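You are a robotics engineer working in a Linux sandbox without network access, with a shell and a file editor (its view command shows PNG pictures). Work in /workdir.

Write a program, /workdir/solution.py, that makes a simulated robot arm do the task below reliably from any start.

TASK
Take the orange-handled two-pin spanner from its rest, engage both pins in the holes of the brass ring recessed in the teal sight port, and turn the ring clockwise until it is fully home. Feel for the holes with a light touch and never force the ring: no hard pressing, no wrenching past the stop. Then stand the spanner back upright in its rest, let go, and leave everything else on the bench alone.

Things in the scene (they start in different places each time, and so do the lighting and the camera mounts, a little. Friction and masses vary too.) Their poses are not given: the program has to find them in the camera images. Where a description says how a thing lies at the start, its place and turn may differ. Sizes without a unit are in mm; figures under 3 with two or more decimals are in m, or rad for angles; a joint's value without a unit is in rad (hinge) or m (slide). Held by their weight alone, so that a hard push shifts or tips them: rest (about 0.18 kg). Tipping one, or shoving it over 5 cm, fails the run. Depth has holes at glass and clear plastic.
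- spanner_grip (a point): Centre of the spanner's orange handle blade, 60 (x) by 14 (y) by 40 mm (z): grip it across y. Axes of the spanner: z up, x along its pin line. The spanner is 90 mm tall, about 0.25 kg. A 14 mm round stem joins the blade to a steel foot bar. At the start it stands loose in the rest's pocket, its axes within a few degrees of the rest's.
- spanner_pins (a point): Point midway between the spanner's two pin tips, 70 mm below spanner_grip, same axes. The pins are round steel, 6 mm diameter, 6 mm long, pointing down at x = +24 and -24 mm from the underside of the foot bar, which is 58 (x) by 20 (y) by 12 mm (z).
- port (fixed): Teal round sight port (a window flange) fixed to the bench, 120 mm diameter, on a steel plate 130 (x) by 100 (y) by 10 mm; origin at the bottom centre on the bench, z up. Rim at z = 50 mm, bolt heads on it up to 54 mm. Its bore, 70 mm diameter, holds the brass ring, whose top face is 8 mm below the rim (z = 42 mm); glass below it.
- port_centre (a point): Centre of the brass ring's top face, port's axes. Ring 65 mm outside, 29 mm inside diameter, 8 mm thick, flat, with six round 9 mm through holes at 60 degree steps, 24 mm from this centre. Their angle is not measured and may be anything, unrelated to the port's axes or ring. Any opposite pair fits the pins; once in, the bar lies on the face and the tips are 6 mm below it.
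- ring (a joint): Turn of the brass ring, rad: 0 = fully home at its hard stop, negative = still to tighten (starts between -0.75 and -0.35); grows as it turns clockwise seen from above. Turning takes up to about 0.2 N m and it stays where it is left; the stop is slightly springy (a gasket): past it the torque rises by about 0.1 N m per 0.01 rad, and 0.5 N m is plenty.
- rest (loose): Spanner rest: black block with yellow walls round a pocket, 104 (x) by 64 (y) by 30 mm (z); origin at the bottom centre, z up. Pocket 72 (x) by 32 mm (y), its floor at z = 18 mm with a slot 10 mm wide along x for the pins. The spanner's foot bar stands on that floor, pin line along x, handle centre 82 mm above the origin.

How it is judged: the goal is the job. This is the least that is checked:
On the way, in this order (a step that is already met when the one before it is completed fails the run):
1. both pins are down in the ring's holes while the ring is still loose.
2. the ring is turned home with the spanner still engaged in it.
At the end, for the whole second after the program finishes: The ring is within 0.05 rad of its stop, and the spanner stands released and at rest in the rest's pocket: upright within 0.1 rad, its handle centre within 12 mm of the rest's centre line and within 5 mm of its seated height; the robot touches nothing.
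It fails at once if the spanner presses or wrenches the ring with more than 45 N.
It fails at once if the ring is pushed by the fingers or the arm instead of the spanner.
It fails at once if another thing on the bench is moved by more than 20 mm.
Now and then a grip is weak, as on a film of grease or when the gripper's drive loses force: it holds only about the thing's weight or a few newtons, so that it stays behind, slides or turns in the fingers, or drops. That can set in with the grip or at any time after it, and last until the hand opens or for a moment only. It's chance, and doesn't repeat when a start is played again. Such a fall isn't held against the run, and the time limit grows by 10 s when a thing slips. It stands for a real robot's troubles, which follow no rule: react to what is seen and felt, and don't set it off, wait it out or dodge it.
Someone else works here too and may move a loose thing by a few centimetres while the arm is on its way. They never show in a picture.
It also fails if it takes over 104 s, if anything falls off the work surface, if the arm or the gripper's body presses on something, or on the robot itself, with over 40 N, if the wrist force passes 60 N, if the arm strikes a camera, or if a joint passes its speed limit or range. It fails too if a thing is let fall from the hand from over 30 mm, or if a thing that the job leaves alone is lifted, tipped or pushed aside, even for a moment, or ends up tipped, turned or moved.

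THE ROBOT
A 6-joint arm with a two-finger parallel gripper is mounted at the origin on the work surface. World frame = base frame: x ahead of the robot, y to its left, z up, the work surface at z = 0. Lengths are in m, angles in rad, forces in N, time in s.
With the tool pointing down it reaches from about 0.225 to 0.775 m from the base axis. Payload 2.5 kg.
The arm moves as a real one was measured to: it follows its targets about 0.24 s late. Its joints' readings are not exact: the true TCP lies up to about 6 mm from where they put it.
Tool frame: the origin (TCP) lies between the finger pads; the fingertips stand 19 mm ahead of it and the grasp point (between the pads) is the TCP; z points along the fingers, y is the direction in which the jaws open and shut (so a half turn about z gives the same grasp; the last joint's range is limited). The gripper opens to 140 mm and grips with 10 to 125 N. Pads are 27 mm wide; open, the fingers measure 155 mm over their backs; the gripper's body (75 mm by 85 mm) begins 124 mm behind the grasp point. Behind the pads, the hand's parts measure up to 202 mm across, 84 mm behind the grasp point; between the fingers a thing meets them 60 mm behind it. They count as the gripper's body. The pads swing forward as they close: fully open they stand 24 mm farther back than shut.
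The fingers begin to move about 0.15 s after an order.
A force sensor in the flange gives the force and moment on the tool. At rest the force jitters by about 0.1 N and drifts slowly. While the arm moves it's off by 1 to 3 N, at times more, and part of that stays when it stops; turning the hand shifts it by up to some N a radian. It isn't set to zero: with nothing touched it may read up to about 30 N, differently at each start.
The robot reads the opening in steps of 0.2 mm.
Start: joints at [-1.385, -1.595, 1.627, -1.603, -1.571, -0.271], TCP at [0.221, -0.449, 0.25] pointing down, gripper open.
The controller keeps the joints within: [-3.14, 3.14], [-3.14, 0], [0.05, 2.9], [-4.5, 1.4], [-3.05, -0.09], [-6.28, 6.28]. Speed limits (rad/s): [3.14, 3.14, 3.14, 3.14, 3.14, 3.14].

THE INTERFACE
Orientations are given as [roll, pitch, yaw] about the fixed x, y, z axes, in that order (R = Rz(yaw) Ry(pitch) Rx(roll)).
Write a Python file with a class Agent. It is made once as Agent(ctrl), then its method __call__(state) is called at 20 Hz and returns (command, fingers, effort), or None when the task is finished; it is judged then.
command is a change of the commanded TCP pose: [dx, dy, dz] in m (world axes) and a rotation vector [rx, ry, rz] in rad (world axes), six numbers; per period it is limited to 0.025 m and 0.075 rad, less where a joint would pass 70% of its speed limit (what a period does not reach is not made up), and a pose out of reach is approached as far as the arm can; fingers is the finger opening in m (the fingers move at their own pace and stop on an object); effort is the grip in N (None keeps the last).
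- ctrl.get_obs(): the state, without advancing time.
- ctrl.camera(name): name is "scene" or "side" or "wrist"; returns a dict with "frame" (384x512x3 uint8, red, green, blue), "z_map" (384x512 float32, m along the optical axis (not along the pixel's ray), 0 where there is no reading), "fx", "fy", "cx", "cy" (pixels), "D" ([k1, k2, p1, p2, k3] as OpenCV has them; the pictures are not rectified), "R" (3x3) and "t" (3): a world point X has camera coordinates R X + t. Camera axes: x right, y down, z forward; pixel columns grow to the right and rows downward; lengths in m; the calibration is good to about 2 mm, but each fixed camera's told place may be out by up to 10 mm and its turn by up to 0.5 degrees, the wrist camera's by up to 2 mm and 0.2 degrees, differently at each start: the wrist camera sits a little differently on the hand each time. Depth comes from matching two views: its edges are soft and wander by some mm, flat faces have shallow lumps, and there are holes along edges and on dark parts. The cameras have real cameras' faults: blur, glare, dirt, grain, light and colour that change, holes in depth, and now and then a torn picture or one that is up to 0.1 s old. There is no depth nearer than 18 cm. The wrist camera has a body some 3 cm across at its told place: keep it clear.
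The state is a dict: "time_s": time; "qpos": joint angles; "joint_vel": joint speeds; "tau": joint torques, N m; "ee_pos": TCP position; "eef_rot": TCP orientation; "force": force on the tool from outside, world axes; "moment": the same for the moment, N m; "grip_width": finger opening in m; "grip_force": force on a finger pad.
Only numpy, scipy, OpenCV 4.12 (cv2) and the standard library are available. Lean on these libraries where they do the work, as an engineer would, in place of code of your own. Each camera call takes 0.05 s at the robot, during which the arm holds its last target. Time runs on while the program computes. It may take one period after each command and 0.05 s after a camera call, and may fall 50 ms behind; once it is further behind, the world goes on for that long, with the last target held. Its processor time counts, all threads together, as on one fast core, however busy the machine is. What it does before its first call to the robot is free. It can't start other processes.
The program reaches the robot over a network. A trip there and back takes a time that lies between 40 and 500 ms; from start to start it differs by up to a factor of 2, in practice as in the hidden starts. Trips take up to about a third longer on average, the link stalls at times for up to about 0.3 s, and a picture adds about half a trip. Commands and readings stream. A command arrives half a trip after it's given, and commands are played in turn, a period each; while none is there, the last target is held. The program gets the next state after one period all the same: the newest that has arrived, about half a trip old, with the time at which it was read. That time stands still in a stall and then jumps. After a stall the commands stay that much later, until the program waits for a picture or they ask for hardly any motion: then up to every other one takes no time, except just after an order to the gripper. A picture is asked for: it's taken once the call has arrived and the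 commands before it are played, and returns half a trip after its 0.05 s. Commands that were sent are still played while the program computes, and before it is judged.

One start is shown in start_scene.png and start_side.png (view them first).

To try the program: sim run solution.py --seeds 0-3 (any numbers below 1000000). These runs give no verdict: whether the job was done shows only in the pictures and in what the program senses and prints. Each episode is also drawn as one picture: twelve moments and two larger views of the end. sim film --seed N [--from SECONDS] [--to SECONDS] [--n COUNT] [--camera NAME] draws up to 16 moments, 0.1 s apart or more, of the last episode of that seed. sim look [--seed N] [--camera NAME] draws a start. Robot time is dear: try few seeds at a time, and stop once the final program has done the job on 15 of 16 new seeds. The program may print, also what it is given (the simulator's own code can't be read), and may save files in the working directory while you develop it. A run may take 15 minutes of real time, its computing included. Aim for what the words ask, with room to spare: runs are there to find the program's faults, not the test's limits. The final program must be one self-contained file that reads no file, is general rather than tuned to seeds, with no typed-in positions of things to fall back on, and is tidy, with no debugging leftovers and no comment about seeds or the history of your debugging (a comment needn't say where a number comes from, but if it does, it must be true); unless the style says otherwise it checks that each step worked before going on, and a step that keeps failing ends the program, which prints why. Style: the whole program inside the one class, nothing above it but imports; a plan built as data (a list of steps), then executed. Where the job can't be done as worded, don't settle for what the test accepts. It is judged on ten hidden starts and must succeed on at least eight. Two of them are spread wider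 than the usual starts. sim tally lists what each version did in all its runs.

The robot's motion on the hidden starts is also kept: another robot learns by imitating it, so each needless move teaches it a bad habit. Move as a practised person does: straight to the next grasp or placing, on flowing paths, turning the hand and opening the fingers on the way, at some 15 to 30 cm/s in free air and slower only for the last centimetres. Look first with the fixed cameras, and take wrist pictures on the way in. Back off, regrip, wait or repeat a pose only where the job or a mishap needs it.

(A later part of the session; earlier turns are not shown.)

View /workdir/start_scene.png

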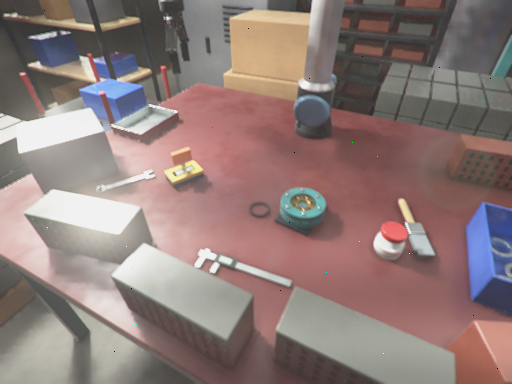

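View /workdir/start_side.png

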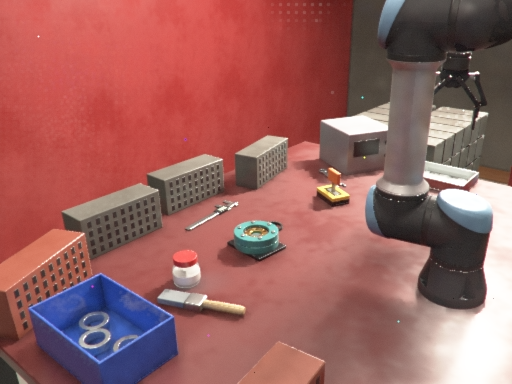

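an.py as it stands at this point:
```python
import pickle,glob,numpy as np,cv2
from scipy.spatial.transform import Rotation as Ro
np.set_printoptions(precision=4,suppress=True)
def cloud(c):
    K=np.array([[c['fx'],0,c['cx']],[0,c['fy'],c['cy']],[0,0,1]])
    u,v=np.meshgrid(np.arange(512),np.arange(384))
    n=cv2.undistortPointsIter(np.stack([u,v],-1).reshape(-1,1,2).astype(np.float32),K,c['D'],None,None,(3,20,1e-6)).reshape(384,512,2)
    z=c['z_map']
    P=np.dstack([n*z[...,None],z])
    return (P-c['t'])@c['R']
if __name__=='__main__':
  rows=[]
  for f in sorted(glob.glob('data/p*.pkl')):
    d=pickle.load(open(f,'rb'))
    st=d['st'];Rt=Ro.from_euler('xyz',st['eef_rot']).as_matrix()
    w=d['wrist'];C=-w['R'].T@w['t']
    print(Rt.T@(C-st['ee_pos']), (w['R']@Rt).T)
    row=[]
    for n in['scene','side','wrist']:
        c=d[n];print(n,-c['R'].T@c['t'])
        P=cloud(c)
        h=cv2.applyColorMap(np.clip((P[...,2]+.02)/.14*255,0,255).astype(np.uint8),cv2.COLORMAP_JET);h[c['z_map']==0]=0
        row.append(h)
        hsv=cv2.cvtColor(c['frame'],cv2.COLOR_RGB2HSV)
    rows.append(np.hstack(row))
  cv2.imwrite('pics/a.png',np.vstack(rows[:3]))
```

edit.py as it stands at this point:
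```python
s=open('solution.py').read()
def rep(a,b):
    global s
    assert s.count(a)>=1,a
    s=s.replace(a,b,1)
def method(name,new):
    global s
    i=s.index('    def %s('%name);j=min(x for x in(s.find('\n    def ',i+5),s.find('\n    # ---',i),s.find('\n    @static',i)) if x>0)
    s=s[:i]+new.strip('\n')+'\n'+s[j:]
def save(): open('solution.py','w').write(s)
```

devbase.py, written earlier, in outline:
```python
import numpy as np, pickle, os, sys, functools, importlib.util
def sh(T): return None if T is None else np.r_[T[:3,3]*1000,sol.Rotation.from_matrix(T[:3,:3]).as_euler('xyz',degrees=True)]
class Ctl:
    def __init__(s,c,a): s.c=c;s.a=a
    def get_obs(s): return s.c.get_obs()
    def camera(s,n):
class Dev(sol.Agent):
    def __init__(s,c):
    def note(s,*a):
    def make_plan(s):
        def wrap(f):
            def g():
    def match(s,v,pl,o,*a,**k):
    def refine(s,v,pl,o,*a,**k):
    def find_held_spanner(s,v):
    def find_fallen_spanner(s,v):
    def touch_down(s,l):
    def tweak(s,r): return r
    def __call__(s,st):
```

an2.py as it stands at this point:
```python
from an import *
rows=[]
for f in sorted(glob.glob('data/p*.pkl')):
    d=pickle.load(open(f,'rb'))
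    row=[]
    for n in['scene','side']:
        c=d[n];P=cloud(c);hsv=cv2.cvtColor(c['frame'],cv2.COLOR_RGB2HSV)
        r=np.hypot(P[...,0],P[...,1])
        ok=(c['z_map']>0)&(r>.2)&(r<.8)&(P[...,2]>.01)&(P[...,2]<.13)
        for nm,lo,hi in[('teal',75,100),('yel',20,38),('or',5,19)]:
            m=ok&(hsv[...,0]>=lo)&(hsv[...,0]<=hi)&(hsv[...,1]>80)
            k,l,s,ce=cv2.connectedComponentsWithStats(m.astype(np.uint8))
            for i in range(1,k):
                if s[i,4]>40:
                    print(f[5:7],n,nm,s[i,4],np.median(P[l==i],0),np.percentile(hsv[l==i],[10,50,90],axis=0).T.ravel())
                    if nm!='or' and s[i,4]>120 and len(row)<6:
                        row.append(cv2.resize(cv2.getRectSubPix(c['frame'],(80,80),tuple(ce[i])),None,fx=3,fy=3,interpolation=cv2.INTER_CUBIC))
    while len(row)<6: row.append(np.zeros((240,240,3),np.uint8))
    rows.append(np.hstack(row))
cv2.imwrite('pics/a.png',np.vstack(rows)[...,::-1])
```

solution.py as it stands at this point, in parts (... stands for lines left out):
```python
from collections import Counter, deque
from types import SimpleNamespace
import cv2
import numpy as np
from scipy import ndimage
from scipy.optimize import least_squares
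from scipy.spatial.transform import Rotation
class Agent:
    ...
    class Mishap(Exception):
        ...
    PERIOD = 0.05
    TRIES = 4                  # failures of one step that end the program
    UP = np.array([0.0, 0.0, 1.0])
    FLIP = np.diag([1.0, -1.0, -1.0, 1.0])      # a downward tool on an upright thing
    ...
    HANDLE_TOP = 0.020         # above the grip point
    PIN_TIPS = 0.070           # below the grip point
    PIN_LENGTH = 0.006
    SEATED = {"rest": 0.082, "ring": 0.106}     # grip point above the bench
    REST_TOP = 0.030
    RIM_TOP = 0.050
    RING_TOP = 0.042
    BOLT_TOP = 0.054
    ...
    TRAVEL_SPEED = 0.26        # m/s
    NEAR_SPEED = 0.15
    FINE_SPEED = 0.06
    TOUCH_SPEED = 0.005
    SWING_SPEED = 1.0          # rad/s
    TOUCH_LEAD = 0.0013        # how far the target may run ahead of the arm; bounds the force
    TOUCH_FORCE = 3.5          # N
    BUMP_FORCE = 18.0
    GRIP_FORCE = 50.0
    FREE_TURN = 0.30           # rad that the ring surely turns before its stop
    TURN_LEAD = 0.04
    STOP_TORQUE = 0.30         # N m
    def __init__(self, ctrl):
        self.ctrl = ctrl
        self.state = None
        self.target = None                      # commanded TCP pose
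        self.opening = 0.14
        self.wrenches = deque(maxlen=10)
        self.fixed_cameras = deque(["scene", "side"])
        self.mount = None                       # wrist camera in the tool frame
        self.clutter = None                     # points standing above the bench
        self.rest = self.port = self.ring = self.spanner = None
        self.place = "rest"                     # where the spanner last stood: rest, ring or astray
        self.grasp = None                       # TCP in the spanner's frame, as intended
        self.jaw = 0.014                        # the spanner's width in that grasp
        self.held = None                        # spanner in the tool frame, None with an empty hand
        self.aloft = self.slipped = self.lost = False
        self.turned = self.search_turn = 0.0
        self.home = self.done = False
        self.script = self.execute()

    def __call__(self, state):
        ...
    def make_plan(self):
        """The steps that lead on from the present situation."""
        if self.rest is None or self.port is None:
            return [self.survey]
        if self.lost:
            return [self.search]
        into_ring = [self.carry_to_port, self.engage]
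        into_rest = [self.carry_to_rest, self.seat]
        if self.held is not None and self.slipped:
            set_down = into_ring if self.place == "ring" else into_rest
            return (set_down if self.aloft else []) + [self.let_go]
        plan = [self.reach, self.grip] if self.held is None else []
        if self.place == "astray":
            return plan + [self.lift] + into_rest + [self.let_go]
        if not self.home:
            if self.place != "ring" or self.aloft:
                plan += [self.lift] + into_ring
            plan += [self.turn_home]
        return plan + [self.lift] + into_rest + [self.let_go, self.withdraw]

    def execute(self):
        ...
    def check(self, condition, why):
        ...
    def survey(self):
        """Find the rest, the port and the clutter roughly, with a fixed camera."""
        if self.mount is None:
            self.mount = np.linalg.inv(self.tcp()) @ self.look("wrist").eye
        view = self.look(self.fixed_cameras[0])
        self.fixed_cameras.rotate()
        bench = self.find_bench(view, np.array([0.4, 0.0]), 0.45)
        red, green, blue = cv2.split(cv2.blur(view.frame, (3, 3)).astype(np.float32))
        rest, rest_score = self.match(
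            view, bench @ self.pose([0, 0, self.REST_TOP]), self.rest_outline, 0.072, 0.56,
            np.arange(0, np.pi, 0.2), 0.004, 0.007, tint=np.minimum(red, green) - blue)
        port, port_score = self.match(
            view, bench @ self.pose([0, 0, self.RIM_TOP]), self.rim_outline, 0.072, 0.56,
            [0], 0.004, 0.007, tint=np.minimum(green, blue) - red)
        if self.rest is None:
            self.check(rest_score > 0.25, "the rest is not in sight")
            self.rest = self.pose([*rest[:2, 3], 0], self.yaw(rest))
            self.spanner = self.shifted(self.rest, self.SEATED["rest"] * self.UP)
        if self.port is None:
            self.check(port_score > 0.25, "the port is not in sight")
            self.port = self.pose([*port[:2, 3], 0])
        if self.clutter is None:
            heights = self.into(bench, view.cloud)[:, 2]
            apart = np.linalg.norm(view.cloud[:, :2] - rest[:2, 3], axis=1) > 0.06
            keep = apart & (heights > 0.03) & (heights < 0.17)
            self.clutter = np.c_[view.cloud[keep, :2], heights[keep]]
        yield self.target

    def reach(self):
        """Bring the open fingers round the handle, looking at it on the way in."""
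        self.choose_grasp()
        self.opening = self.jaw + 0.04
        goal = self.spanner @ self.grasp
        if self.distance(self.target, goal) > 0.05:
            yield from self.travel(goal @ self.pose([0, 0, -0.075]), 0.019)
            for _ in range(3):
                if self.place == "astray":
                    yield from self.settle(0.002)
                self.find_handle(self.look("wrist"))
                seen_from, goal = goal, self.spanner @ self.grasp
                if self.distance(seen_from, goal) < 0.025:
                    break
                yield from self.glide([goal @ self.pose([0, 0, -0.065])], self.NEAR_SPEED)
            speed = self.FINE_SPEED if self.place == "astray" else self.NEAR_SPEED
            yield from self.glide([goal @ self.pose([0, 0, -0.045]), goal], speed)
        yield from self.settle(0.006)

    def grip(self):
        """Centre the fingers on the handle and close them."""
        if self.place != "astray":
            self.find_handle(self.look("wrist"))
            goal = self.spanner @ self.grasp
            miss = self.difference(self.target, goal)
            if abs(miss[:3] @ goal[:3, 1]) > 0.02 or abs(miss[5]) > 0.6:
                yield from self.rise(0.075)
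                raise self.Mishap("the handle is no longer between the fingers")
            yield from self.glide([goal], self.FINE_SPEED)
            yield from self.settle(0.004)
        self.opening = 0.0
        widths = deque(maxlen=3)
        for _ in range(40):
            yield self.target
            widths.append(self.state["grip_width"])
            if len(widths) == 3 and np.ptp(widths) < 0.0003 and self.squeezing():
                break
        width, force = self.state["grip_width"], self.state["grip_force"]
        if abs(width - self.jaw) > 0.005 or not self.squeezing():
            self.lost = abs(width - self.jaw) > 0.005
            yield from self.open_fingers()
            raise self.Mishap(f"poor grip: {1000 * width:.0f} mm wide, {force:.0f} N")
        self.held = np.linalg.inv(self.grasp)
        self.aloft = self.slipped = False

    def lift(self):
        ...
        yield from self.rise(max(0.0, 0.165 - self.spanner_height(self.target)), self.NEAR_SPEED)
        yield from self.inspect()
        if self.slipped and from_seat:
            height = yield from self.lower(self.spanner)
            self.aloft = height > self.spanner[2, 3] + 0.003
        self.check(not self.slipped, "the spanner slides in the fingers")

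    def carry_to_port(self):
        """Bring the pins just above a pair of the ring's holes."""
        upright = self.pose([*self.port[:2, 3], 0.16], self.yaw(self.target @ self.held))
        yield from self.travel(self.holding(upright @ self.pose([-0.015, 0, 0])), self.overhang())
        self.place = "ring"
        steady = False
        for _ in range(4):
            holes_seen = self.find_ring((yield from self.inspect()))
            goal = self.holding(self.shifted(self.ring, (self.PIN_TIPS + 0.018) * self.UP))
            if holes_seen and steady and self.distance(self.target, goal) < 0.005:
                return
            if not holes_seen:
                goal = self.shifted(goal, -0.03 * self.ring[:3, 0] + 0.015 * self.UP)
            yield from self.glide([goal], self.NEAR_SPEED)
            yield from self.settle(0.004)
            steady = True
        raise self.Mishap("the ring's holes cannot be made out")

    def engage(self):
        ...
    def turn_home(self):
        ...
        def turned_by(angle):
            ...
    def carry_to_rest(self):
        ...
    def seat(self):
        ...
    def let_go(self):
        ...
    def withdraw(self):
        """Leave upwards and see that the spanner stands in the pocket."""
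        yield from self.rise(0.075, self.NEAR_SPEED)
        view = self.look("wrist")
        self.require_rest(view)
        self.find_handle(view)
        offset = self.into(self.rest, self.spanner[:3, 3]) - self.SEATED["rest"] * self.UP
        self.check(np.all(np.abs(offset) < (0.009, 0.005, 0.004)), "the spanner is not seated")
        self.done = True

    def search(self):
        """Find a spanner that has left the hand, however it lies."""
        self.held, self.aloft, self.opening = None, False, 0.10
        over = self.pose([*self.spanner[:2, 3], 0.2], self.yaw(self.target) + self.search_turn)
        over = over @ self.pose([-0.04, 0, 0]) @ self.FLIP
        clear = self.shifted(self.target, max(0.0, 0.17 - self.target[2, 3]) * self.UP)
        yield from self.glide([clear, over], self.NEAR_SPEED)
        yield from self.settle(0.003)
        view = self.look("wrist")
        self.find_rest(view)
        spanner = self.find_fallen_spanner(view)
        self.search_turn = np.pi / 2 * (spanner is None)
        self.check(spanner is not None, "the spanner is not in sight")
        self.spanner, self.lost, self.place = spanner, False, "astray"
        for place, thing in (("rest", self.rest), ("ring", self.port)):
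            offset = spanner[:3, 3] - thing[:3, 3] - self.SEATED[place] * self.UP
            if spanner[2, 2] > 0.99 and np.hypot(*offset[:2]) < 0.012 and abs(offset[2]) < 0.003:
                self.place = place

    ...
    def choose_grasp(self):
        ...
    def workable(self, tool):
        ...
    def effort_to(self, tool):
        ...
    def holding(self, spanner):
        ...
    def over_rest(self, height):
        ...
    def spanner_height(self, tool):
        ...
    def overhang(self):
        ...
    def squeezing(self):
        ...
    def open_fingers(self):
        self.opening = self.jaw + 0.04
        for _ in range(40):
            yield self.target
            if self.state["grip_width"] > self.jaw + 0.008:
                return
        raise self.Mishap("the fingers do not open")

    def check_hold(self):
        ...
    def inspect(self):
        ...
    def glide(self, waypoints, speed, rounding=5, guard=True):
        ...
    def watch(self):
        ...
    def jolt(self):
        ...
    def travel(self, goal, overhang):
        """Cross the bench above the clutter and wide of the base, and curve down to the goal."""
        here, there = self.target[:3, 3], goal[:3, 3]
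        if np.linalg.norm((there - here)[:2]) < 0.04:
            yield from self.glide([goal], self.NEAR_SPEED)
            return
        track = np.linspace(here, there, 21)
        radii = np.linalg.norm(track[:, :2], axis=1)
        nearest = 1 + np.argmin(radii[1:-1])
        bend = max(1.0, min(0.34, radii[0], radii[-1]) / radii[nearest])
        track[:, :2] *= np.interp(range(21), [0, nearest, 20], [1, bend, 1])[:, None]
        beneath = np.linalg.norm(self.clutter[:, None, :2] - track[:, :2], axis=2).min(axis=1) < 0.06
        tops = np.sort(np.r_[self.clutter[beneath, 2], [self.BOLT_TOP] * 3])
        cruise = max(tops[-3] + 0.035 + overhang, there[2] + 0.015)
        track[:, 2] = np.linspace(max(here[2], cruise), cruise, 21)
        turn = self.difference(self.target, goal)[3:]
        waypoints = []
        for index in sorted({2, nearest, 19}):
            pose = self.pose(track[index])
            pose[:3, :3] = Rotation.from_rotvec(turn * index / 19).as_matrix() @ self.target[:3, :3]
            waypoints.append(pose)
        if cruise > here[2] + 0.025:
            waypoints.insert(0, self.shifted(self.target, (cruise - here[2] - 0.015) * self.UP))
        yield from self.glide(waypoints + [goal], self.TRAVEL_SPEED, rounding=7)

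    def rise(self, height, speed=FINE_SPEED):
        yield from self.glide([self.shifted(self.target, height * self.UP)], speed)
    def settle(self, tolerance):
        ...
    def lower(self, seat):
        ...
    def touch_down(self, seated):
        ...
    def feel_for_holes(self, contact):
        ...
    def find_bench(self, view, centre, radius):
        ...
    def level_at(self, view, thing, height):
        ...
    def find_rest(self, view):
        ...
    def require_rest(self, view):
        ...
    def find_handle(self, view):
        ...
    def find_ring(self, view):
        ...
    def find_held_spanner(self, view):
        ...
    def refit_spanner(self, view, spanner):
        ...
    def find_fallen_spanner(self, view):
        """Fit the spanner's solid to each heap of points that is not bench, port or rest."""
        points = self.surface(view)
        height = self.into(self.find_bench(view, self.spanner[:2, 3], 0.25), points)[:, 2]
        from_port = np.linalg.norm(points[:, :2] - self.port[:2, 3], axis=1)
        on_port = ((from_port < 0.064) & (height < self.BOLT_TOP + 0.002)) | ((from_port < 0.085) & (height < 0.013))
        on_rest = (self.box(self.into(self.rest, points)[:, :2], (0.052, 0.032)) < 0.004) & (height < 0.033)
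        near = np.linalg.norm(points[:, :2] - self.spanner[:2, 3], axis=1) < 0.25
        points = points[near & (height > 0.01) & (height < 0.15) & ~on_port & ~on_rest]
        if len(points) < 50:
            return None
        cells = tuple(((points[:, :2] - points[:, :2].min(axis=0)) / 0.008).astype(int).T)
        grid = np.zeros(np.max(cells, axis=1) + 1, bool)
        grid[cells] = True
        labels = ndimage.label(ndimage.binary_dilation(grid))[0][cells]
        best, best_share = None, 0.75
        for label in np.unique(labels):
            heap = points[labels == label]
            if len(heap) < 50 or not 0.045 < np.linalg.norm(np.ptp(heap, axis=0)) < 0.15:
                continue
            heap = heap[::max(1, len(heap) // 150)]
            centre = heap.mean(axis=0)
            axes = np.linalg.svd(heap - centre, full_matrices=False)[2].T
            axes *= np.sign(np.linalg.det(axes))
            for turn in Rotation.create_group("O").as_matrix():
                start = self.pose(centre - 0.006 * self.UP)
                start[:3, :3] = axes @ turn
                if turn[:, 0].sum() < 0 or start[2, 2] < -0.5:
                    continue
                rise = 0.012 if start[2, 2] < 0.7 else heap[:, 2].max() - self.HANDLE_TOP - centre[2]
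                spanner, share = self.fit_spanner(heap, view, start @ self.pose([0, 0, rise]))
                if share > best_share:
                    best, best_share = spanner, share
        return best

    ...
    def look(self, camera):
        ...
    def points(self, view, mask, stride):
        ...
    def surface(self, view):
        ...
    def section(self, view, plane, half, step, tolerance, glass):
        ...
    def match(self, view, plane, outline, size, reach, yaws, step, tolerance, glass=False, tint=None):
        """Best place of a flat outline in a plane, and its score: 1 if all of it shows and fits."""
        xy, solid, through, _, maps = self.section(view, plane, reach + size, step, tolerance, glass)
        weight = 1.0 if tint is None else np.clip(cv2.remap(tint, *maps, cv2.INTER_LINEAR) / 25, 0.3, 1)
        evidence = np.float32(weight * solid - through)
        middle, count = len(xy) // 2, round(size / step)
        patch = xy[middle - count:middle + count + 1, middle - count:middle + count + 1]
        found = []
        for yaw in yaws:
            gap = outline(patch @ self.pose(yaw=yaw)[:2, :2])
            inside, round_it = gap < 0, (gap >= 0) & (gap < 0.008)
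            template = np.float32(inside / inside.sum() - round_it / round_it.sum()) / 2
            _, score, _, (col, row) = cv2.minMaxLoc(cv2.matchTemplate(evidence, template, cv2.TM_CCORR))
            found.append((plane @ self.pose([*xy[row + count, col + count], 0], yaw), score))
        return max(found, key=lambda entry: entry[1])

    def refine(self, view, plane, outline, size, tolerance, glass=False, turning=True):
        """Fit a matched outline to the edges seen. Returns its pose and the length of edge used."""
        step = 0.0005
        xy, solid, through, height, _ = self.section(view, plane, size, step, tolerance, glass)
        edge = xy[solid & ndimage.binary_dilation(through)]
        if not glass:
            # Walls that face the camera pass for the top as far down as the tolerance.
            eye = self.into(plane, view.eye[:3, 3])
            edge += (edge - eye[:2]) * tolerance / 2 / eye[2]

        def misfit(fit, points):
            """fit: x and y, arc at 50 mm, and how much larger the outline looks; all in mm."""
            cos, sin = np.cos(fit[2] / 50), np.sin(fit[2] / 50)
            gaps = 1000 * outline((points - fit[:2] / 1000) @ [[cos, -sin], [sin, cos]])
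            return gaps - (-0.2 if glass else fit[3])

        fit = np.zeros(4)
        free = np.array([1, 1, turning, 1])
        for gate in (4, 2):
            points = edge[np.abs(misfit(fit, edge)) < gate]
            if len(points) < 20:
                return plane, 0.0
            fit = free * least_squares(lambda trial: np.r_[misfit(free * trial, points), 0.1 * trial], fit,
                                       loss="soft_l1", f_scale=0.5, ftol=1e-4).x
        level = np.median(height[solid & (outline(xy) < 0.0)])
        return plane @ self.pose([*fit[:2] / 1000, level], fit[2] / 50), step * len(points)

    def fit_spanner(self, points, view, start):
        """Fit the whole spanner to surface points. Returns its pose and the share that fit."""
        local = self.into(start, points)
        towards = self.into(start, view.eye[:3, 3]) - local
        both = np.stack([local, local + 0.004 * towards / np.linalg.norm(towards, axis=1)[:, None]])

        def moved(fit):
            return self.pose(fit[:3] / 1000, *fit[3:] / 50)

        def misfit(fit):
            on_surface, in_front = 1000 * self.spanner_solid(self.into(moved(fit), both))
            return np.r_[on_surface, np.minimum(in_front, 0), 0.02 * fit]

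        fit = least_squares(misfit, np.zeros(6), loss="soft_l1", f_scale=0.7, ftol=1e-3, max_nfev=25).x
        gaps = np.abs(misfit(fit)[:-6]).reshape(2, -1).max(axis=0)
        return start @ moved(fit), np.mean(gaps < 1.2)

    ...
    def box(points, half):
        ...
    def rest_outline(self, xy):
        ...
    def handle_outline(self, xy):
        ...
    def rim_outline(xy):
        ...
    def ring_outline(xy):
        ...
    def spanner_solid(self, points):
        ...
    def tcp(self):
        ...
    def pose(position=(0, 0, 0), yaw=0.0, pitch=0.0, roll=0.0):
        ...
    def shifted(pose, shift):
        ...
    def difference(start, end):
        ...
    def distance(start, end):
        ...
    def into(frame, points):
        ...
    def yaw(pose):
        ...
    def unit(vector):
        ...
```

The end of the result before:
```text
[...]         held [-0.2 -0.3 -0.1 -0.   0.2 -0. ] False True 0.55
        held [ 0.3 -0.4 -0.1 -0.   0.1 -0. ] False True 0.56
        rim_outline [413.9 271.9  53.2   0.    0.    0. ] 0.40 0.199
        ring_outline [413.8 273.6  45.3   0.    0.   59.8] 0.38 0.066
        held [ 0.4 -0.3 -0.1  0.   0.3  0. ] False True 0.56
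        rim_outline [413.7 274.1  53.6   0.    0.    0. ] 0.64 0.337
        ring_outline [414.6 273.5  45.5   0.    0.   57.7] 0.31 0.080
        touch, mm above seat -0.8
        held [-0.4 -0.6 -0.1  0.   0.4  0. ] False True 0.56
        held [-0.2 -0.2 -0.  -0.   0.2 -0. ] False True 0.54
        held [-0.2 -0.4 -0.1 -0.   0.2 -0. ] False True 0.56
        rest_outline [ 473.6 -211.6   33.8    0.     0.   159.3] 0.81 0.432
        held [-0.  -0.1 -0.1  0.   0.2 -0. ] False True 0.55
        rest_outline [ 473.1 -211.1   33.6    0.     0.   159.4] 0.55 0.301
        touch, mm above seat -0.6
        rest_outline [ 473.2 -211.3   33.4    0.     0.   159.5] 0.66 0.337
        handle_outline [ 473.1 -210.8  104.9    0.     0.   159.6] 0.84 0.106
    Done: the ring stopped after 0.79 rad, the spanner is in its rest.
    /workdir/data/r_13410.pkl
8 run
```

```bash
cd /workdir; cat > vw.py <<'E'
from an import *
import sys
ims=[];full=[]
for a in sys.argv[1:]:
    f,idx=a.split(':');log,pics,m=pickle.load(open('data/r_%s.pkl'%f,'rb'))
    for i in idx.split(','):
        c=pics[int(i)];P=cloud(c)
        h=cv2.applyColorMap(((P[...,2]+.01)/.08*255%256).astype(np.uint8),cv2.COLORMAP_TURBO);h[c['z_map']==0]=0
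        sl=np.s_[110:290,180:320]
        ims.append(np.vstack([cv2.resize(x[sl],None,fx=2.5,fy=2.5,interpolation=cv2.INTER_NEAREST) for x in(c['frame'][...,::-1],h)]+[cv2.resize(x,(350,262),interpolation=cv2.INTER_AREA) for x in(c['frame'][...,::-1],h)]))
cv2.imwrite('pics/a.png',np.hstack(ims))
E
python3 vw.py 9925:2,3 12260:5,6,9
```

View /workdir/pics/a.png

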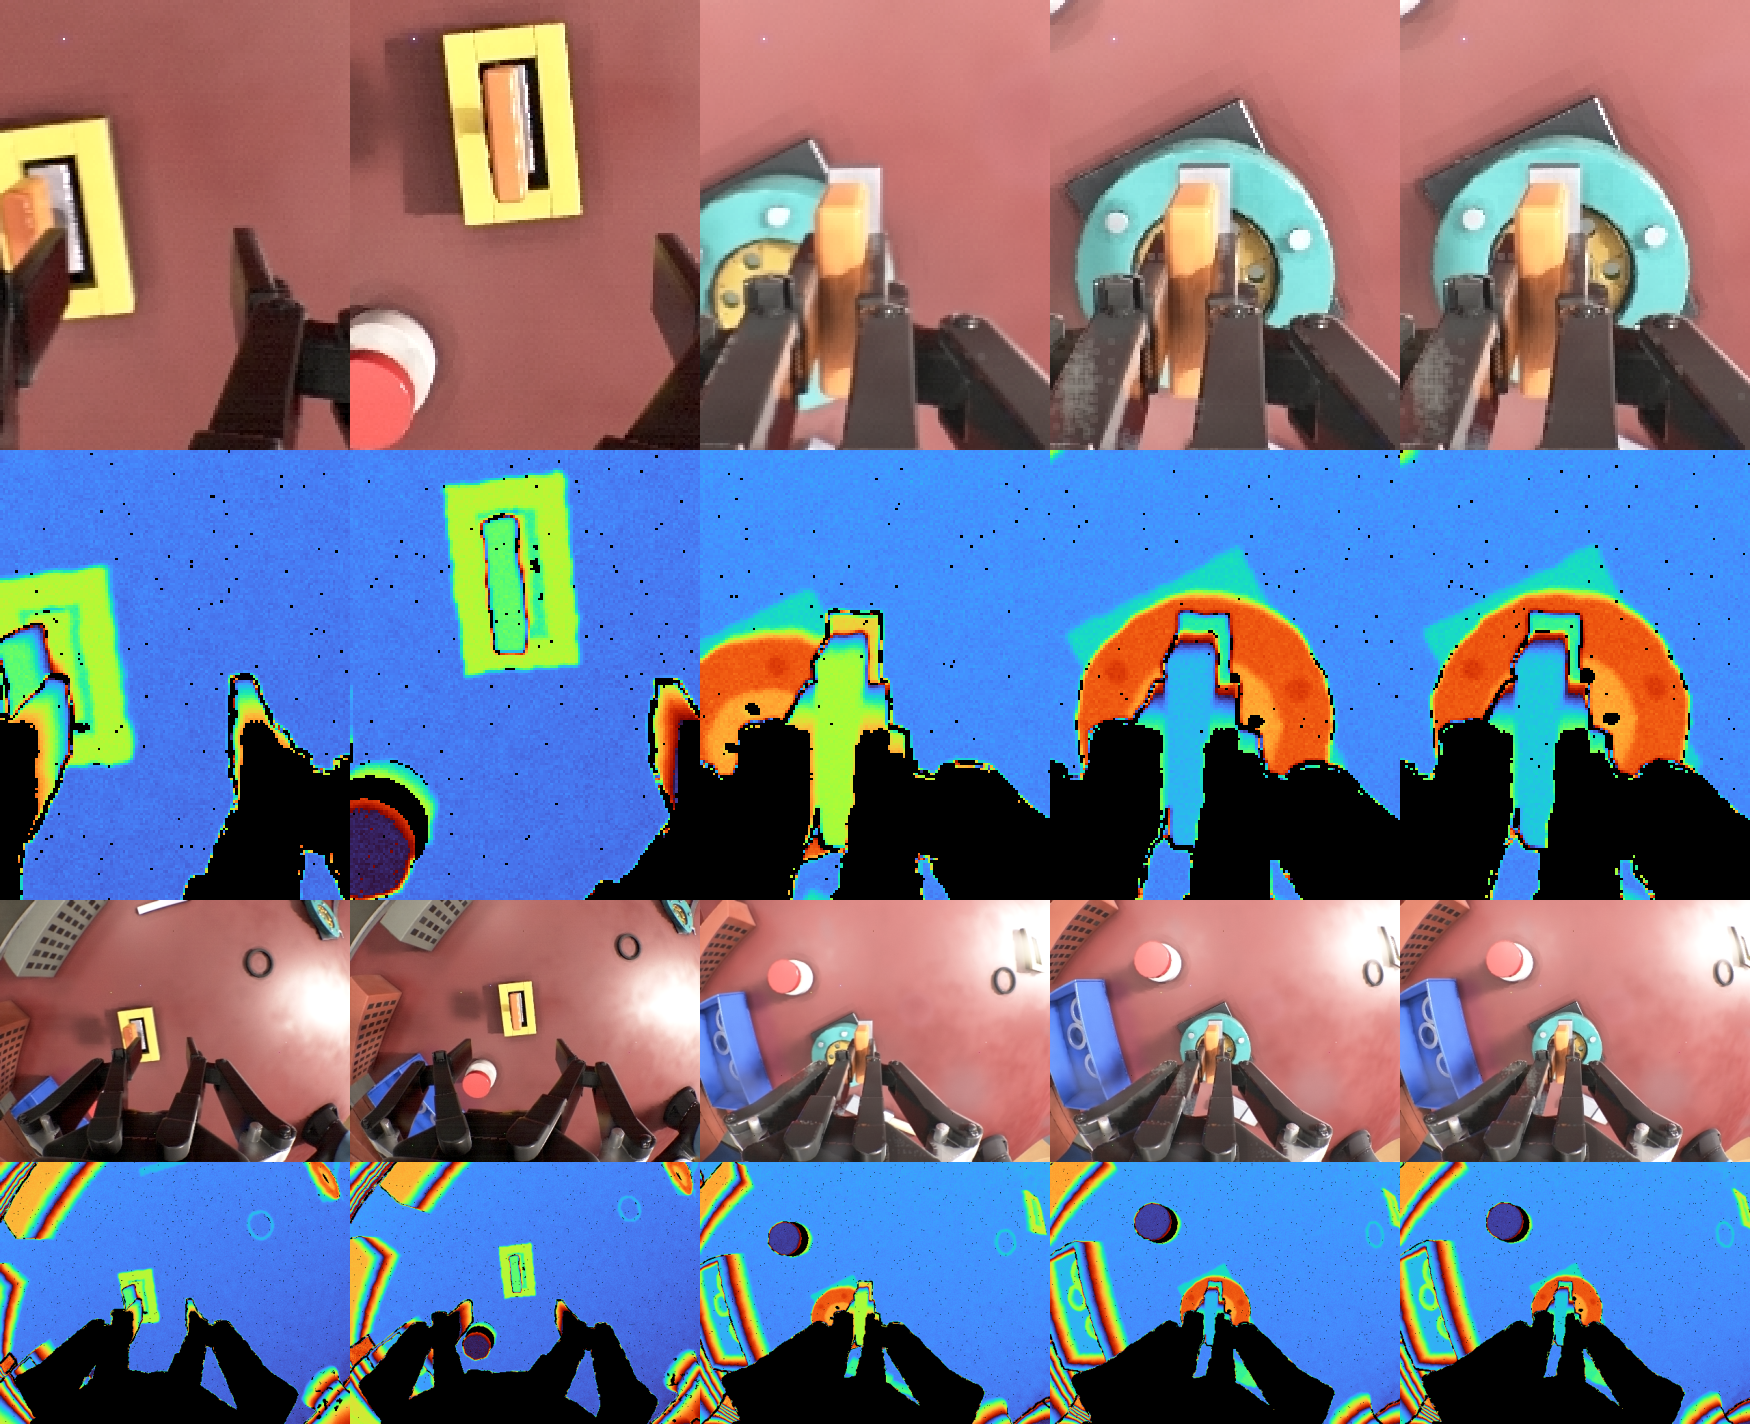

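```bash
cd /workdir; python3 - <<'E'
from edit import *
import edit
rep('''            for _ in range(3):
                if self.place == "astray":
                    yield from self.settle(0.002)
                self.find_handle(self.look("wrist"))
''','''            for _ in range(3):
                yield from self.sight_spanner()
''')
rep('''            self.find_handle(self.look("wrist"))
            goal = self.spanner @ self.grasp
            miss''','''            yield from self.sight_spanner()
            goal = self.spanner @ self.grasp
            miss''')
rep('''        view = self.look("wrist")
        self.require_rest(view)
        self.find_handle(view)
''','''        self.require_rest((yield from self.sight_spanner()))
''')
rep("self.travel(self.holding(upright @ self.pose([-0.015, 0, 0])), self.overhang())","self.travel(self.holding(upright), self.overhang())")
rep("goal = self.shifted(goal, -0.03 * self.ring[:3, 0] + 0.015 * self.UP)","goal = goal @ self.pose([-0.03, 0, -0.015])")
rep('''        """Cross the bench above the clutter and wide of the base, and curve down to the goal."""
        here, there = self.target[:3, 3], goal[:3, 3]
        if np.linalg.norm((there - here)[:2]) < 0.04:
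            yield from self.glide([goal], self.NEAR_SPEED)
            return
''','''        """Cross the bench above the clutter and wide of the base, and curve down to the goal,
        arriving so that the fingers do not hide what lies under it from the wrist camera."""
        way = (goal - self.target)[:2, 3]
        if np.linalg.norm(way) < 0.04:
            yield from self.glide([goal], self.NEAR_SPEED)
            yield from self.settle(0.02)
            return
        camera_first = self.unit(way) @ goal[:2, 0]
        goal = goal @ self.pose([-0.018 * min(1.0, 1 + camera_first), 0, 0])
        here, there = self.target[:3, 3], goal[:3, 3]
''')
rep("there[2] + 0.015)","there[2] + 0.02)")
rep('''self.TRAVEL_SPEED, rounding=7)
''','''self.TRAVEL_SPEED, rounding=7)
        if camera_first < 0.3:
            yield from self.settle(0.045)
''')
method('find_handle','''
    def sight_spanner(self):
        """Take a wrist picture and update the pose of the spanner that is not in the hand."""
        if self.place == "astray":
            yield from self.settle(0.002)
            view = self.look("wrist")
            self.spanner = self.refit_spanner(view, self.spanner)
            return view
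        for _ in range(2):
            view = self.look("wrist")
            if self.find_handle(view):
                return view
            yield from self.settle(0.002)
        if self.place == "rest":
            self.require_rest(view)
        self.lost = True
        raise self.Mishap("the handle is not standing where it should")

    def find_handle(self, view):
        """Update the standing spanner's pose if the top of its handle shows."""
        plane = self.level_at(view, self.spanner, self.SEATED[self.place] + self.HANDLE_TOP)
        top, score = self.match(view, plane, self.handle_outline, 0.04, 0.09,
                                np.arange(-1.5, 1.6, 0.15), 0.002, 0.008)
        top, edge = self.refine(view, top, self.handle_outline, 0.04, 0.004)
        seen = score > 0.35 and edge > 0.03
        if seen:
            self.spanner = self.shifted(top, -self.HANDLE_TOP * self.UP)
        return seen
''')
rep('''        level = np.median(height[solid & (outline(xy) < 0.0)])
''','''        gap = outline(xy)
        if not glass and solid[(gap > 0.004) & (gap < 0.008)].mean() > 0.3:
            return plane, 0.0                   # part of something larger
        level = np.median(height[solid & (gap < 0.002)])
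''')
rep('''        """Fit the whole spanner to surface points. Returns its pose and the share that fit."""''',
'''        """Fit the whole spanner to surface points. Returns its pose and a score: the share
        of points that fit, less the share of the spanner that would stand in empty space."""''')
rep('''        return start @ moved(fit), np.mean(gaps < 1.2)
''','''        spanner = start @ moved(fit)
        core = np.array([(x, 0, z) for x in np.linspace(-0.024, 0.024, 5) for z in (0.015, 0, -0.015, -0.058)])
        core = self.into(np.linalg.inv(spanner) @ view.eye, core)
        pixels = cv2.projectPoints(core, np.zeros(3), np.zeros(3), view.K, view.D)[0][:, 0]
        seen = ndimage.map_coordinates(view.depth, pixels.T[::-1], order=0)
        return spanner, np.mean(gaps < 1.2) - np.mean(seen > core[:, 2] + 0.002)
''')
rep("best, best_share = None, 0.75","best, best_score = None, 0.65")
rep('''                spanner, share = self.fit_spanner(heap, view, start @ self.pose([0, 0, rise]))
                if share > best_share:
                    best, best_share = spanner, share
''','''                spanner, score = self.fit_spanner(heap, view, start @ self.pose([0, 0, rise]))
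                if score > best_score:
                    best, best_score = spanner, score
''')
edit.s=edit.s.replace("self.jaw + 0.04","self.jaw + 0.045")
save()
E
cat > t3.py <<'E'
from devbase import *
import glob,cv2
class A(sol.Agent):
    def fit_spanner(s,*a):
        r=super().fit_spanner(*a);s.all.append((round(r[1],2),sh(r[0])));return r
    def section(s,*a):
        r=super().section(*a)
        if s.ex is not None:
            xy=r[0];w=xy@a[1][:2,:2].T+a[1][:2,3];m=np.linalg.norm(w-s.ex,axis=-1)<.09;r[1][m]=False
        return r
a=A(None);a.ex=None
class C:
    def camera(s,n): return s.c
    def get_obs(s): return {}
a.ctrl=C()
for f,port in(('9925',(.553,-.25)),('7494',(.539,-.251))):
  log,pics,m=pickle.load(open('data/r_%s.pkl'%f,'rb'))
  for c in pics:
    if c['step']=='search':
        a.ctrl.c=c;v=a.look('w');a.port=a.pose([*port,0]);a.rest=a.pose([.535,.285,0] if f=='9925' else [.513,.1,0],2.75);a.find_rest(v);a.spanner=c['cmd'];a.all=[]
        print(sh(a.find_fallen_spanner(v)));[print('    ',x) for x in sorted(a.all,key=lambda x:-x[0])[:5]]
cams=[]
for f in glob.glob('data/r_*.pkl'): cams.append(pickle.load(open(f,'rb'))[1][1])
for f in glob.glob('data/p*.pkl'): cams.append(pickle.load(open(f,'rb'))['side'])
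for c in cams:
    a.ctrl.c=c;v=a.look('w');b=a.find_bench(v,np.array([.4,0]),.45);red,green,blue=cv2.split(cv2.blur(v.frame,(3,3)).astype(np.float32));o=[]
    for h,ol,ya,t in((.03,a.rest_outline,np.arange(0,np.pi,.2),np.minimum(red,green)-blue),(.05,a.rim_outline,[0],np.minimum(green,blue)-red)):
        a.ex=None
        for k in range(2):
            r,s=a.match(v,b@a.pose([0,0,h]),ol,.072,.56,ya,.004,.007,tint=t);a.ex=r[:2,3];o+=['%.2f'%s,sh(r)[:2]]
    print(*o)
E
python3 t3.py
```

```text
[537.3 283.1  84.4  -2.2   0.2 152.2]
     (np.float64(0.99), array([537.3, 283.1,  84.4,  -2.2,   0.2, 152.2]))
     (np.float64(0.99), array([538. , 284.5,  84.5,  -1.2,   0.4, 159.8]))
     (np.float64(0.87), array([453.4, 434.8,  64.8,  90.5,   0.1, -80.6]))
     (np.float64(0.86), array([453.6, 434.7,  64.8,  90.5,   0.1, -96.3]))
     (np.float64(0.82), array([753.9, 361.5,  94.3, 179.8, -68.4, 106.7]))
[537.4 287.2  84.5  -2.1   0.8 157.7]
     (np.float64(1.0), array([537.4, 287.2,  84.5,  -2.1,   0.8, 157.7]))
     (np.float64(1.0), array([537.7, 287. ,  84.5,   2.4,  -0.4, -30.7]))
     (np.float64(0.89), array([444.2, 435.5,  64.9,  89.9,   0.1, -90. ]))
     (np.float64(0.76), array([440.2, 424.8,  64.8,  90.6,  -0.1,   3.4]))
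     (np.float64(0.76), array([538.1, 550.8,  59.4, 167.8,  88.9, 169. ]))
[ 445.2 -154.3   12.8  -92.2    0.4  152.2]
     (np.float64(0.96), array([ 445.2, -154.3,   12.8,  -92.2,    0.4,  152.2]))
     (np.float64(0.96), array([ 445.2, -154.3,   12.8,  -92.2,    0.4,  152.2]))
     (np.float64(0.23), array([ 459.3, -138.3,    0.8,    2. ,    2.7, -118.5]))
     (np.float64(0.22), array([ 459.6, -138. ,    0.9,   -3.7,   -2.2,   63.8]))
     (np.float64(-0.02), array([ 457.9, -138.7,   13.7,  -89.5,    2.4, -113.9]))
0.48 [ 583.9 -131.8] 0.24 [559.9 408.2] 0.64 [419.8 336.3] 0.29 [419.8 336.3]
0.43 [ 476.1 -204.1] 0.24 [ 72.1 527.9] 0.71 [440.2 291.9] 0.32 [440.2 291.9]
0.46 [ 584.2 -172.2] 0.23 [ 584.2 -172.2] 0.72 [648.3 251.7] 0.33 [648.3 251.7]
0.47 [ 580.  -164.3] 0.22 [428.  419.7] 0.71 [524.  247.6] 0.34 [524.  247.6]
0.46 [ 652.1 -184. ] 0.23 [484.1 412. ] 0.64 [588.2 107.9] 0.28 [588.2 107.9]
0.50 [ 476.1 -212. ] 0.24 [ 476.1 -212. ] 0.64 [416.2 264.1] 0.28 [416.2 264.1]
0.46 [540.1 280.1] 0.25 [440.1 428.1] 0.44 [ 560.2 -247.8] 0.29 [ 560.2 -247.8]
0.56 [567.9 224. ] 0.28 [567.9 224. ] 0.57 [ 527.8 -188. ] 0.23 [ 527.8 -188. ]
0.45 [ 459.9 -288.1] 0.23 [ 459.9 -288.1] 0.66 [571.8 187.8] 0.29 [571.8 187.8]
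0.57 [475.9  67.8] 0.27 [475.9  67.8] 0.64 [ 475.8 -188.3] 0.27 [ 475.8 -188.3]
0.56 [611.9 251.9] 0.26 [611.9 251.9] 0.61 [ 411.9 -172.2] 0.26 [ 415.9 -172.2]
0.49 [519.9 100.1] 0.24 [519.9 100.1] 0.61 [ 543.9 -243.9] 0.25 [ 543.9 -243.9]
0.48 [507.9 104.2] 0.23 [507.9 104.2] 0.24 [ 527.8 -235.6] 0.16 [ 527.8 -235.6]
0.34 [588.1 256. ] 0.22 [532.1 376. ] 0.47 [ 388.2 -168. ] 0.20 [ 392.2 -164. ]
0.41 [ 580.2 -168.1] 0.21 [560.2 375.9] 0.58 [636.3 259.9] 0.25 [636.3 259.9]
0.41 [ 587.8 -152.1] 0.22 [479.8 411.9] 0.56 [527.6 255.9] 0.24 [527.6 255.9]
```

```bash
cd /workdir; python3 - <<'E'
from edit import *
rep('''        self.fixed_cameras = deque(["scene", "side"])
''','''        self.surveys = 0
''')
rep('''        view = self.look(self.fixed_cameras[0])
        self.fixed_cameras.rotate()
''','''        view = self.look(("scene", "side")[self.surveys % 2])
        least_score = 0.34 if self.surveys < 2 else 0.27
        self.surveys += 1
''')
rep("rest_score > 0.25","rest_score > least_score")
rep("port_score > 0.25","port_score > least_score")
rep("/ 25, 0.3, 1)","/ 25, 0.5, 1)")
rep('''                if score > best_score:
                    best, best_score = spanner, score
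        return best
''','''                if score > best_score and self.supported(spanner):
                    best, best_score = spanner, score
        return best

    def supported(self, spanner):
        """Whether the spanner, so posed, would touch the bench, the port or the rest."""
        middle = (spanner @ self.pose([0, 0, -0.025]))[:3, 3]
        lowest = middle[2] - np.abs(spanner[2, :3]) @ (0.030, 0.010, 0.045)
        ground = max([0.015] + [top for thing, top in ((self.port, self.BOLT_TOP), (self.rest, self.REST_TOP))
                                if np.linalg.norm(middle[:2] - thing[:2, 3]) < 0.08])
        return lowest < ground + 0.01
''')
save()
E
cat > dev_a.py <<'E'
import sys; sys.path.insert(0,'/workdir')
from devbase import *
class Agent(Dev):
    "belief of the rest off by 4.5 cm twice; stays behind at first lift; grip gives in the turn"
    def __init__(s,c): super().__init__(c); s.k={}
    def survey(s):
        yield from super().survey()
        s.rest=s.shifted(s.rest,[-.03,.035,0]);s.spanner=s.shifted(s.spanner,[-.03,.035,0])
    def carry_to_rest(s):
        s.rest=s.shifted(s.rest,[-.035,-.025,0]); yield from super().carry_to_rest()
    def tweak(s,r):
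        n=s.k[s.cur]=s.k.get(s.cur,0)+1
        if s.cur=='lift' and n<=11: return r[0],.017,r[2]
        if s.cur=='turn_home' and 20<n<27: return r[0],.019,r[2]
        return r
E
cat > dev_b.py <<'E'
import sys; sys.path.insert(0,'/workdir')
from devbase import *
class Agent(Dev):
    "dropped over the port"
    n=0
    def tweak(s,r):
        if s.cur=='carry_to_port' and s.n<4 and s.distance(s.tcp(),s.shifted(s.port,[0,0,.17]))<.07 or 0<s.n<4:
            s.n+=1;return r[0],.025,r[2]
        return r
E
sim run dev_a.py --seeds 8 | grep -v '  held'; sim run dev_b.py --seeds 5-6| grep -v '  held'
```

```text
seed 8: ran (35.72 s, 0.52 s of it while the program computed)
  peaks (forces smoothed over 0.04 s; joint_speed as a share of its limit): {'wrist_N': 9.2, 'joint_speed': 0.27}
  printed:
        >> survey 0.0
        rest_outline [ 583.9 -131.8   26.9    0.3    0.3  171.9] 0.47
        rim_outline [419.8 336.3  43.3  -0.3  -0.3   0. ] 0.63
        >> reach 0.4
        handle_outline [ 574.5 -132.6  106.3    0.     0.   172. ] 0.88 0.102
        handle_outline [ 575.3 -132.4  106.3    0.     0.   172. ] 0.89 0.101
        >> grip 4.3
        handle_outline [ 575.8 -132.4  106.2    0.     0.   171. ] 0.90 0.099
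        >> lift 5.3
    6.7 s, lift: the spanner left the fingers
        >> search 6.7
        rest_outline [ 575.3 -131.7   34.7    0.     0.   173.4] 0.73 0.428
        fallen [ 576.9 -131.1   86.4    6.3   -0.4   -9.6]
        >> reach 7.9
        handle_outline [ 574.7 -130.8  106.1    0.     0.    -8. ] 0.89 0.104
        >> grip 9.7
        handle_outline [ 575.5 -130.1  106.2    0.     0.    -8.5] 0.87 0.110
        >> lift 10.6
        >> carry_to_port 11.5
        rim_outline [404.8 341.3  54.6   0.    0.   -0. ] 0.53 0.284
        ring_outline [405.5 341.6  46.5   0.    0.   20.5] 0.21 0.066
        rim_outline [403.5 341.4  54.6   0.    0.   -0. ] 0.60 0.330
        ring_outline [404.4 341.5  46.7   0.    0.   20.3] 0.26 0.064
        >> engage 15.2
        touch, mm above seat -0.7
        >> turn_home 18.6
    20.5 s, turn_home: the grip gave way
        >> let_go 20.5
        >> reach 20.8
        >> grip 20.8
        handle_outline [404.7 341.7 129.8   0.    0.    6.6] 0.90 0.104
        >> turn_home 21.8
        >> lift 25.4
        >> carry_to_rest 26.1
        rest_outline [ 575.1 -130.6   34.7    0.     0.   172.6] 0.83 0.456
        rest_outline [ 575.4 -130.6   34.7    0.     0.   172.9] 0.54 0.288
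        >> seat 29.8
        touch, mm above seat -0.4
        >> let_go 33.0
        >> withdraw 33.4
        handle_outline [ 575.7 -130.6  106.2    0.     0.    -7.9] 0.93 0.104
        rest_outline [ 575.3 -130.5   34.6    0.     0.   172.8] 0.69 0.392
    Done: the ring stopped after 0.58 rad, the spanner is in its rest.
    /workdir/data/r_20657.pkl
seed 8 drawn, picture: /workdir/pics/film_19_8.png
1 run
seed 5: ran (36.15 s, 0.87 s of it while the program computed)
  peaks (forces smoothed over 0.04 s; joint_speed as a share of its limit): {'wrist_N': 7.63, 'joint_speed': 0.59}
  printed:
        >> survey 0.0
        rest_outline [540.1 280.1  34.2   0.3  -0.1 149. ] 0.46
        rim_outline [ 560.2 -247.8   56.    -0.2    0.2    0. ] 0.46
        >> reach 0.4
        handle_outline [538.2 283.7 104.1   0.    0.  154. ] 0.84 0.107
        >> grip 5.1
        handle_outline [538.6 284.3 104.2   0.    0.  153.8] 0.89 0.089
        >> lift 6.1
        >> carry_to_port 6.9
        rim_outline [ 552.9 -250.2   52.7    0.     0.    -0. ] 0.77 0.404
        ring_outline [ 553.2 -250.6   44.6    0.     0.    43.5] 0.82 0.230
    10.6 s, carry_to_port: the spanner left the fingers
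        >> search 10.6
        fallen [ 621.4 -264.    59.4   93.     0.3   55.1]
        >> reach 12.0
        >> grip 17.7
        >> lift 18.3
        >> carry_to_rest 19.4
        rest_outline [533.5 280.3  29.3   0.    0.  154.1] 0.61 0.305
        rest_outline [526.6 265.9  30.    0.    0.  154.1] 0.49 0.000
    23.4 s, carry_to_rest: the rest is not where it was
        >> survey 23.4
        rest_outline [519.9 291.9  30.8  -0.3   0.  149. ] 0.48
        rim_outline [-8.1 19.8 48.5  0.2 -0.1 -0. ] 0.20
        >> lift 23.7
        >> carry_to_rest 24.4
        rest_outline [535.4 282.8  29.7   0.    0.  156.4] 0.55 0.286
        rest_outline [526.4 267.1  29.9   0.    0.  156.4] 0.50 0.000
    27.2 s, carry_to_rest: the rest is not where it was
        >> survey 27.2
        rest_outline [540.1 280.1  34.4   0.3  -0.1 149. ] 0.53
        rim_outline [ 560.2 -247.8   56.    -0.2    0.2    0. ] 0.45
        >> lift 27.5
        >> carry_to_rest 28.1
        rest_outline [534.2 284.   29.7   0.    0.  157.6] 0.56 0.300
        rest_outline [528.1 269.2  30.    0.    0.  157.6] 0.52 0.000
    30.9 s, carry_to_rest: the rest is not where it was
        >> survey 30.9
        rest_outline [523.9 291.9  31.   -0.3   0.  149. ] 0.45
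        rim_outline [791.8 351.8  52.1   0.3  -0.2  -0. ] 0.19
        >> lift 31.2
        >> carry_to_rest 31.8
        rest_outline [534.3 283.4  29.8   0.    0.  157.2] 0.57 0.258
        rest_outline [528.1 268.6  29.9   0.    0.  157.2] 0.51 0.000
    34.7 s, carry_to_rest: the rest is not where it was
    Giving up: carry_to_rest failed 4 times.
    /workdir/data/r_22118.pkl
seed 6: ran (53.28 s, 0.62 s of it while the program computed)
  peaks (forces smoothed over 0.04 s; joint_speed as a share of its limit): {'wrist_N': 9.6, 'joint_speed': 0.45}
  printed:
        >> survey 0.0
        rest_outline [567.9 224.   31.3  -0.   -0.2  22.9] 0.56
        rim_outline [ 527.8 -188.    50.8    0.    -0.2    0. ] 0.55
        >> reach 0.4
        handle_outline [555.8 225.1 107.1   0.    0.   27.5] 0.83 0.110
        >> grip 4.7
        handle_outline [557.1 225.8 107.1   0.    0.   27.5] 0.93 0.102
        >> lift 5.7
        >> carry_to_port 6.6
        rim_outline [ 516.5 -191.1   55.6    0.     0.     0. ] 0.55 0.266
        ring_outline [ 517.7 -191.3   47.6    0.     0.     3.9] 0.38 0.107
    9.2 s, carry_to_port: the spanner left the fingers
        >> search 9.2
        fallen [ 512.5 -132.    64.6  -83.     0.2   -1.3]
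        >> reach 10.5
        >> grip 15.7
        >> lift 16.3
        >> carry_to_rest 17.4
        rest_outline [561.5 222.1  34.    0.    0.   26.9] 0.70 0.379
        rest_outline [561.1 222.5  33.8   0.    0.   28. ] 0.62 0.331
        >> seat 20.5
        touch, mm above seat 0.3
        >> let_go 23.6
        >> reach 24.6
        handle_outline [560.9 221.  106.9   0.    0.   27.8] 0.82 0.105
        >> grip 27.9
        handle_outline [560.4 221.9 107.    0.    0.   27.8] 0.87 0.111
        >> lift 28.9
        >> carry_to_port 29.8
        rim_outline [ 521.1 -192.1   55.8    0.     0.     0. ] 0.78 0.427
        ring_outline [ 520.5 -192.3   47.8    0.     0.     3.9] 0.80 0.223
        rim_outline [ 520.  -193.    55.2    0.     0.     0. ] 0.63 0.334
        ring_outline [ 519.4 -192.7   47.4    0.     0.     3.6] 0.32 0.078
        >> engage 33.1
        touch, mm above seat -0.1
        >> turn_home 36.3
        >> lift 43.7
        >> carry_to_rest 44.4
        rest_outline [561.4 222.9  35.    0.    0.   27.3] 0.55 0.310
        rest_outline [561.6 223.3  35.2   0.    0.   27.2] 0.53 0.288
        >> seat 47.7
        touch, mm above seat 0.3
        >> let_go 50.7
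        >> withdraw 51.0
        handle_outline [560.9 223.2 107.1   0.    0.   26.9] 0.86 0.113
        rest_outline [561.3 223.4  35.3   0.    0.   27.8] 0.67 0.401
    Done: the ring stopped after 0.84 rad, the spanner is in its rest.
    /workdir/data/r_22120.pkl
seed 5 drawn, picture: /workdir/pics/film_21_5.png
seed 6 drawn, picture: /workdir/pics/film_21_6.png
2 run
```

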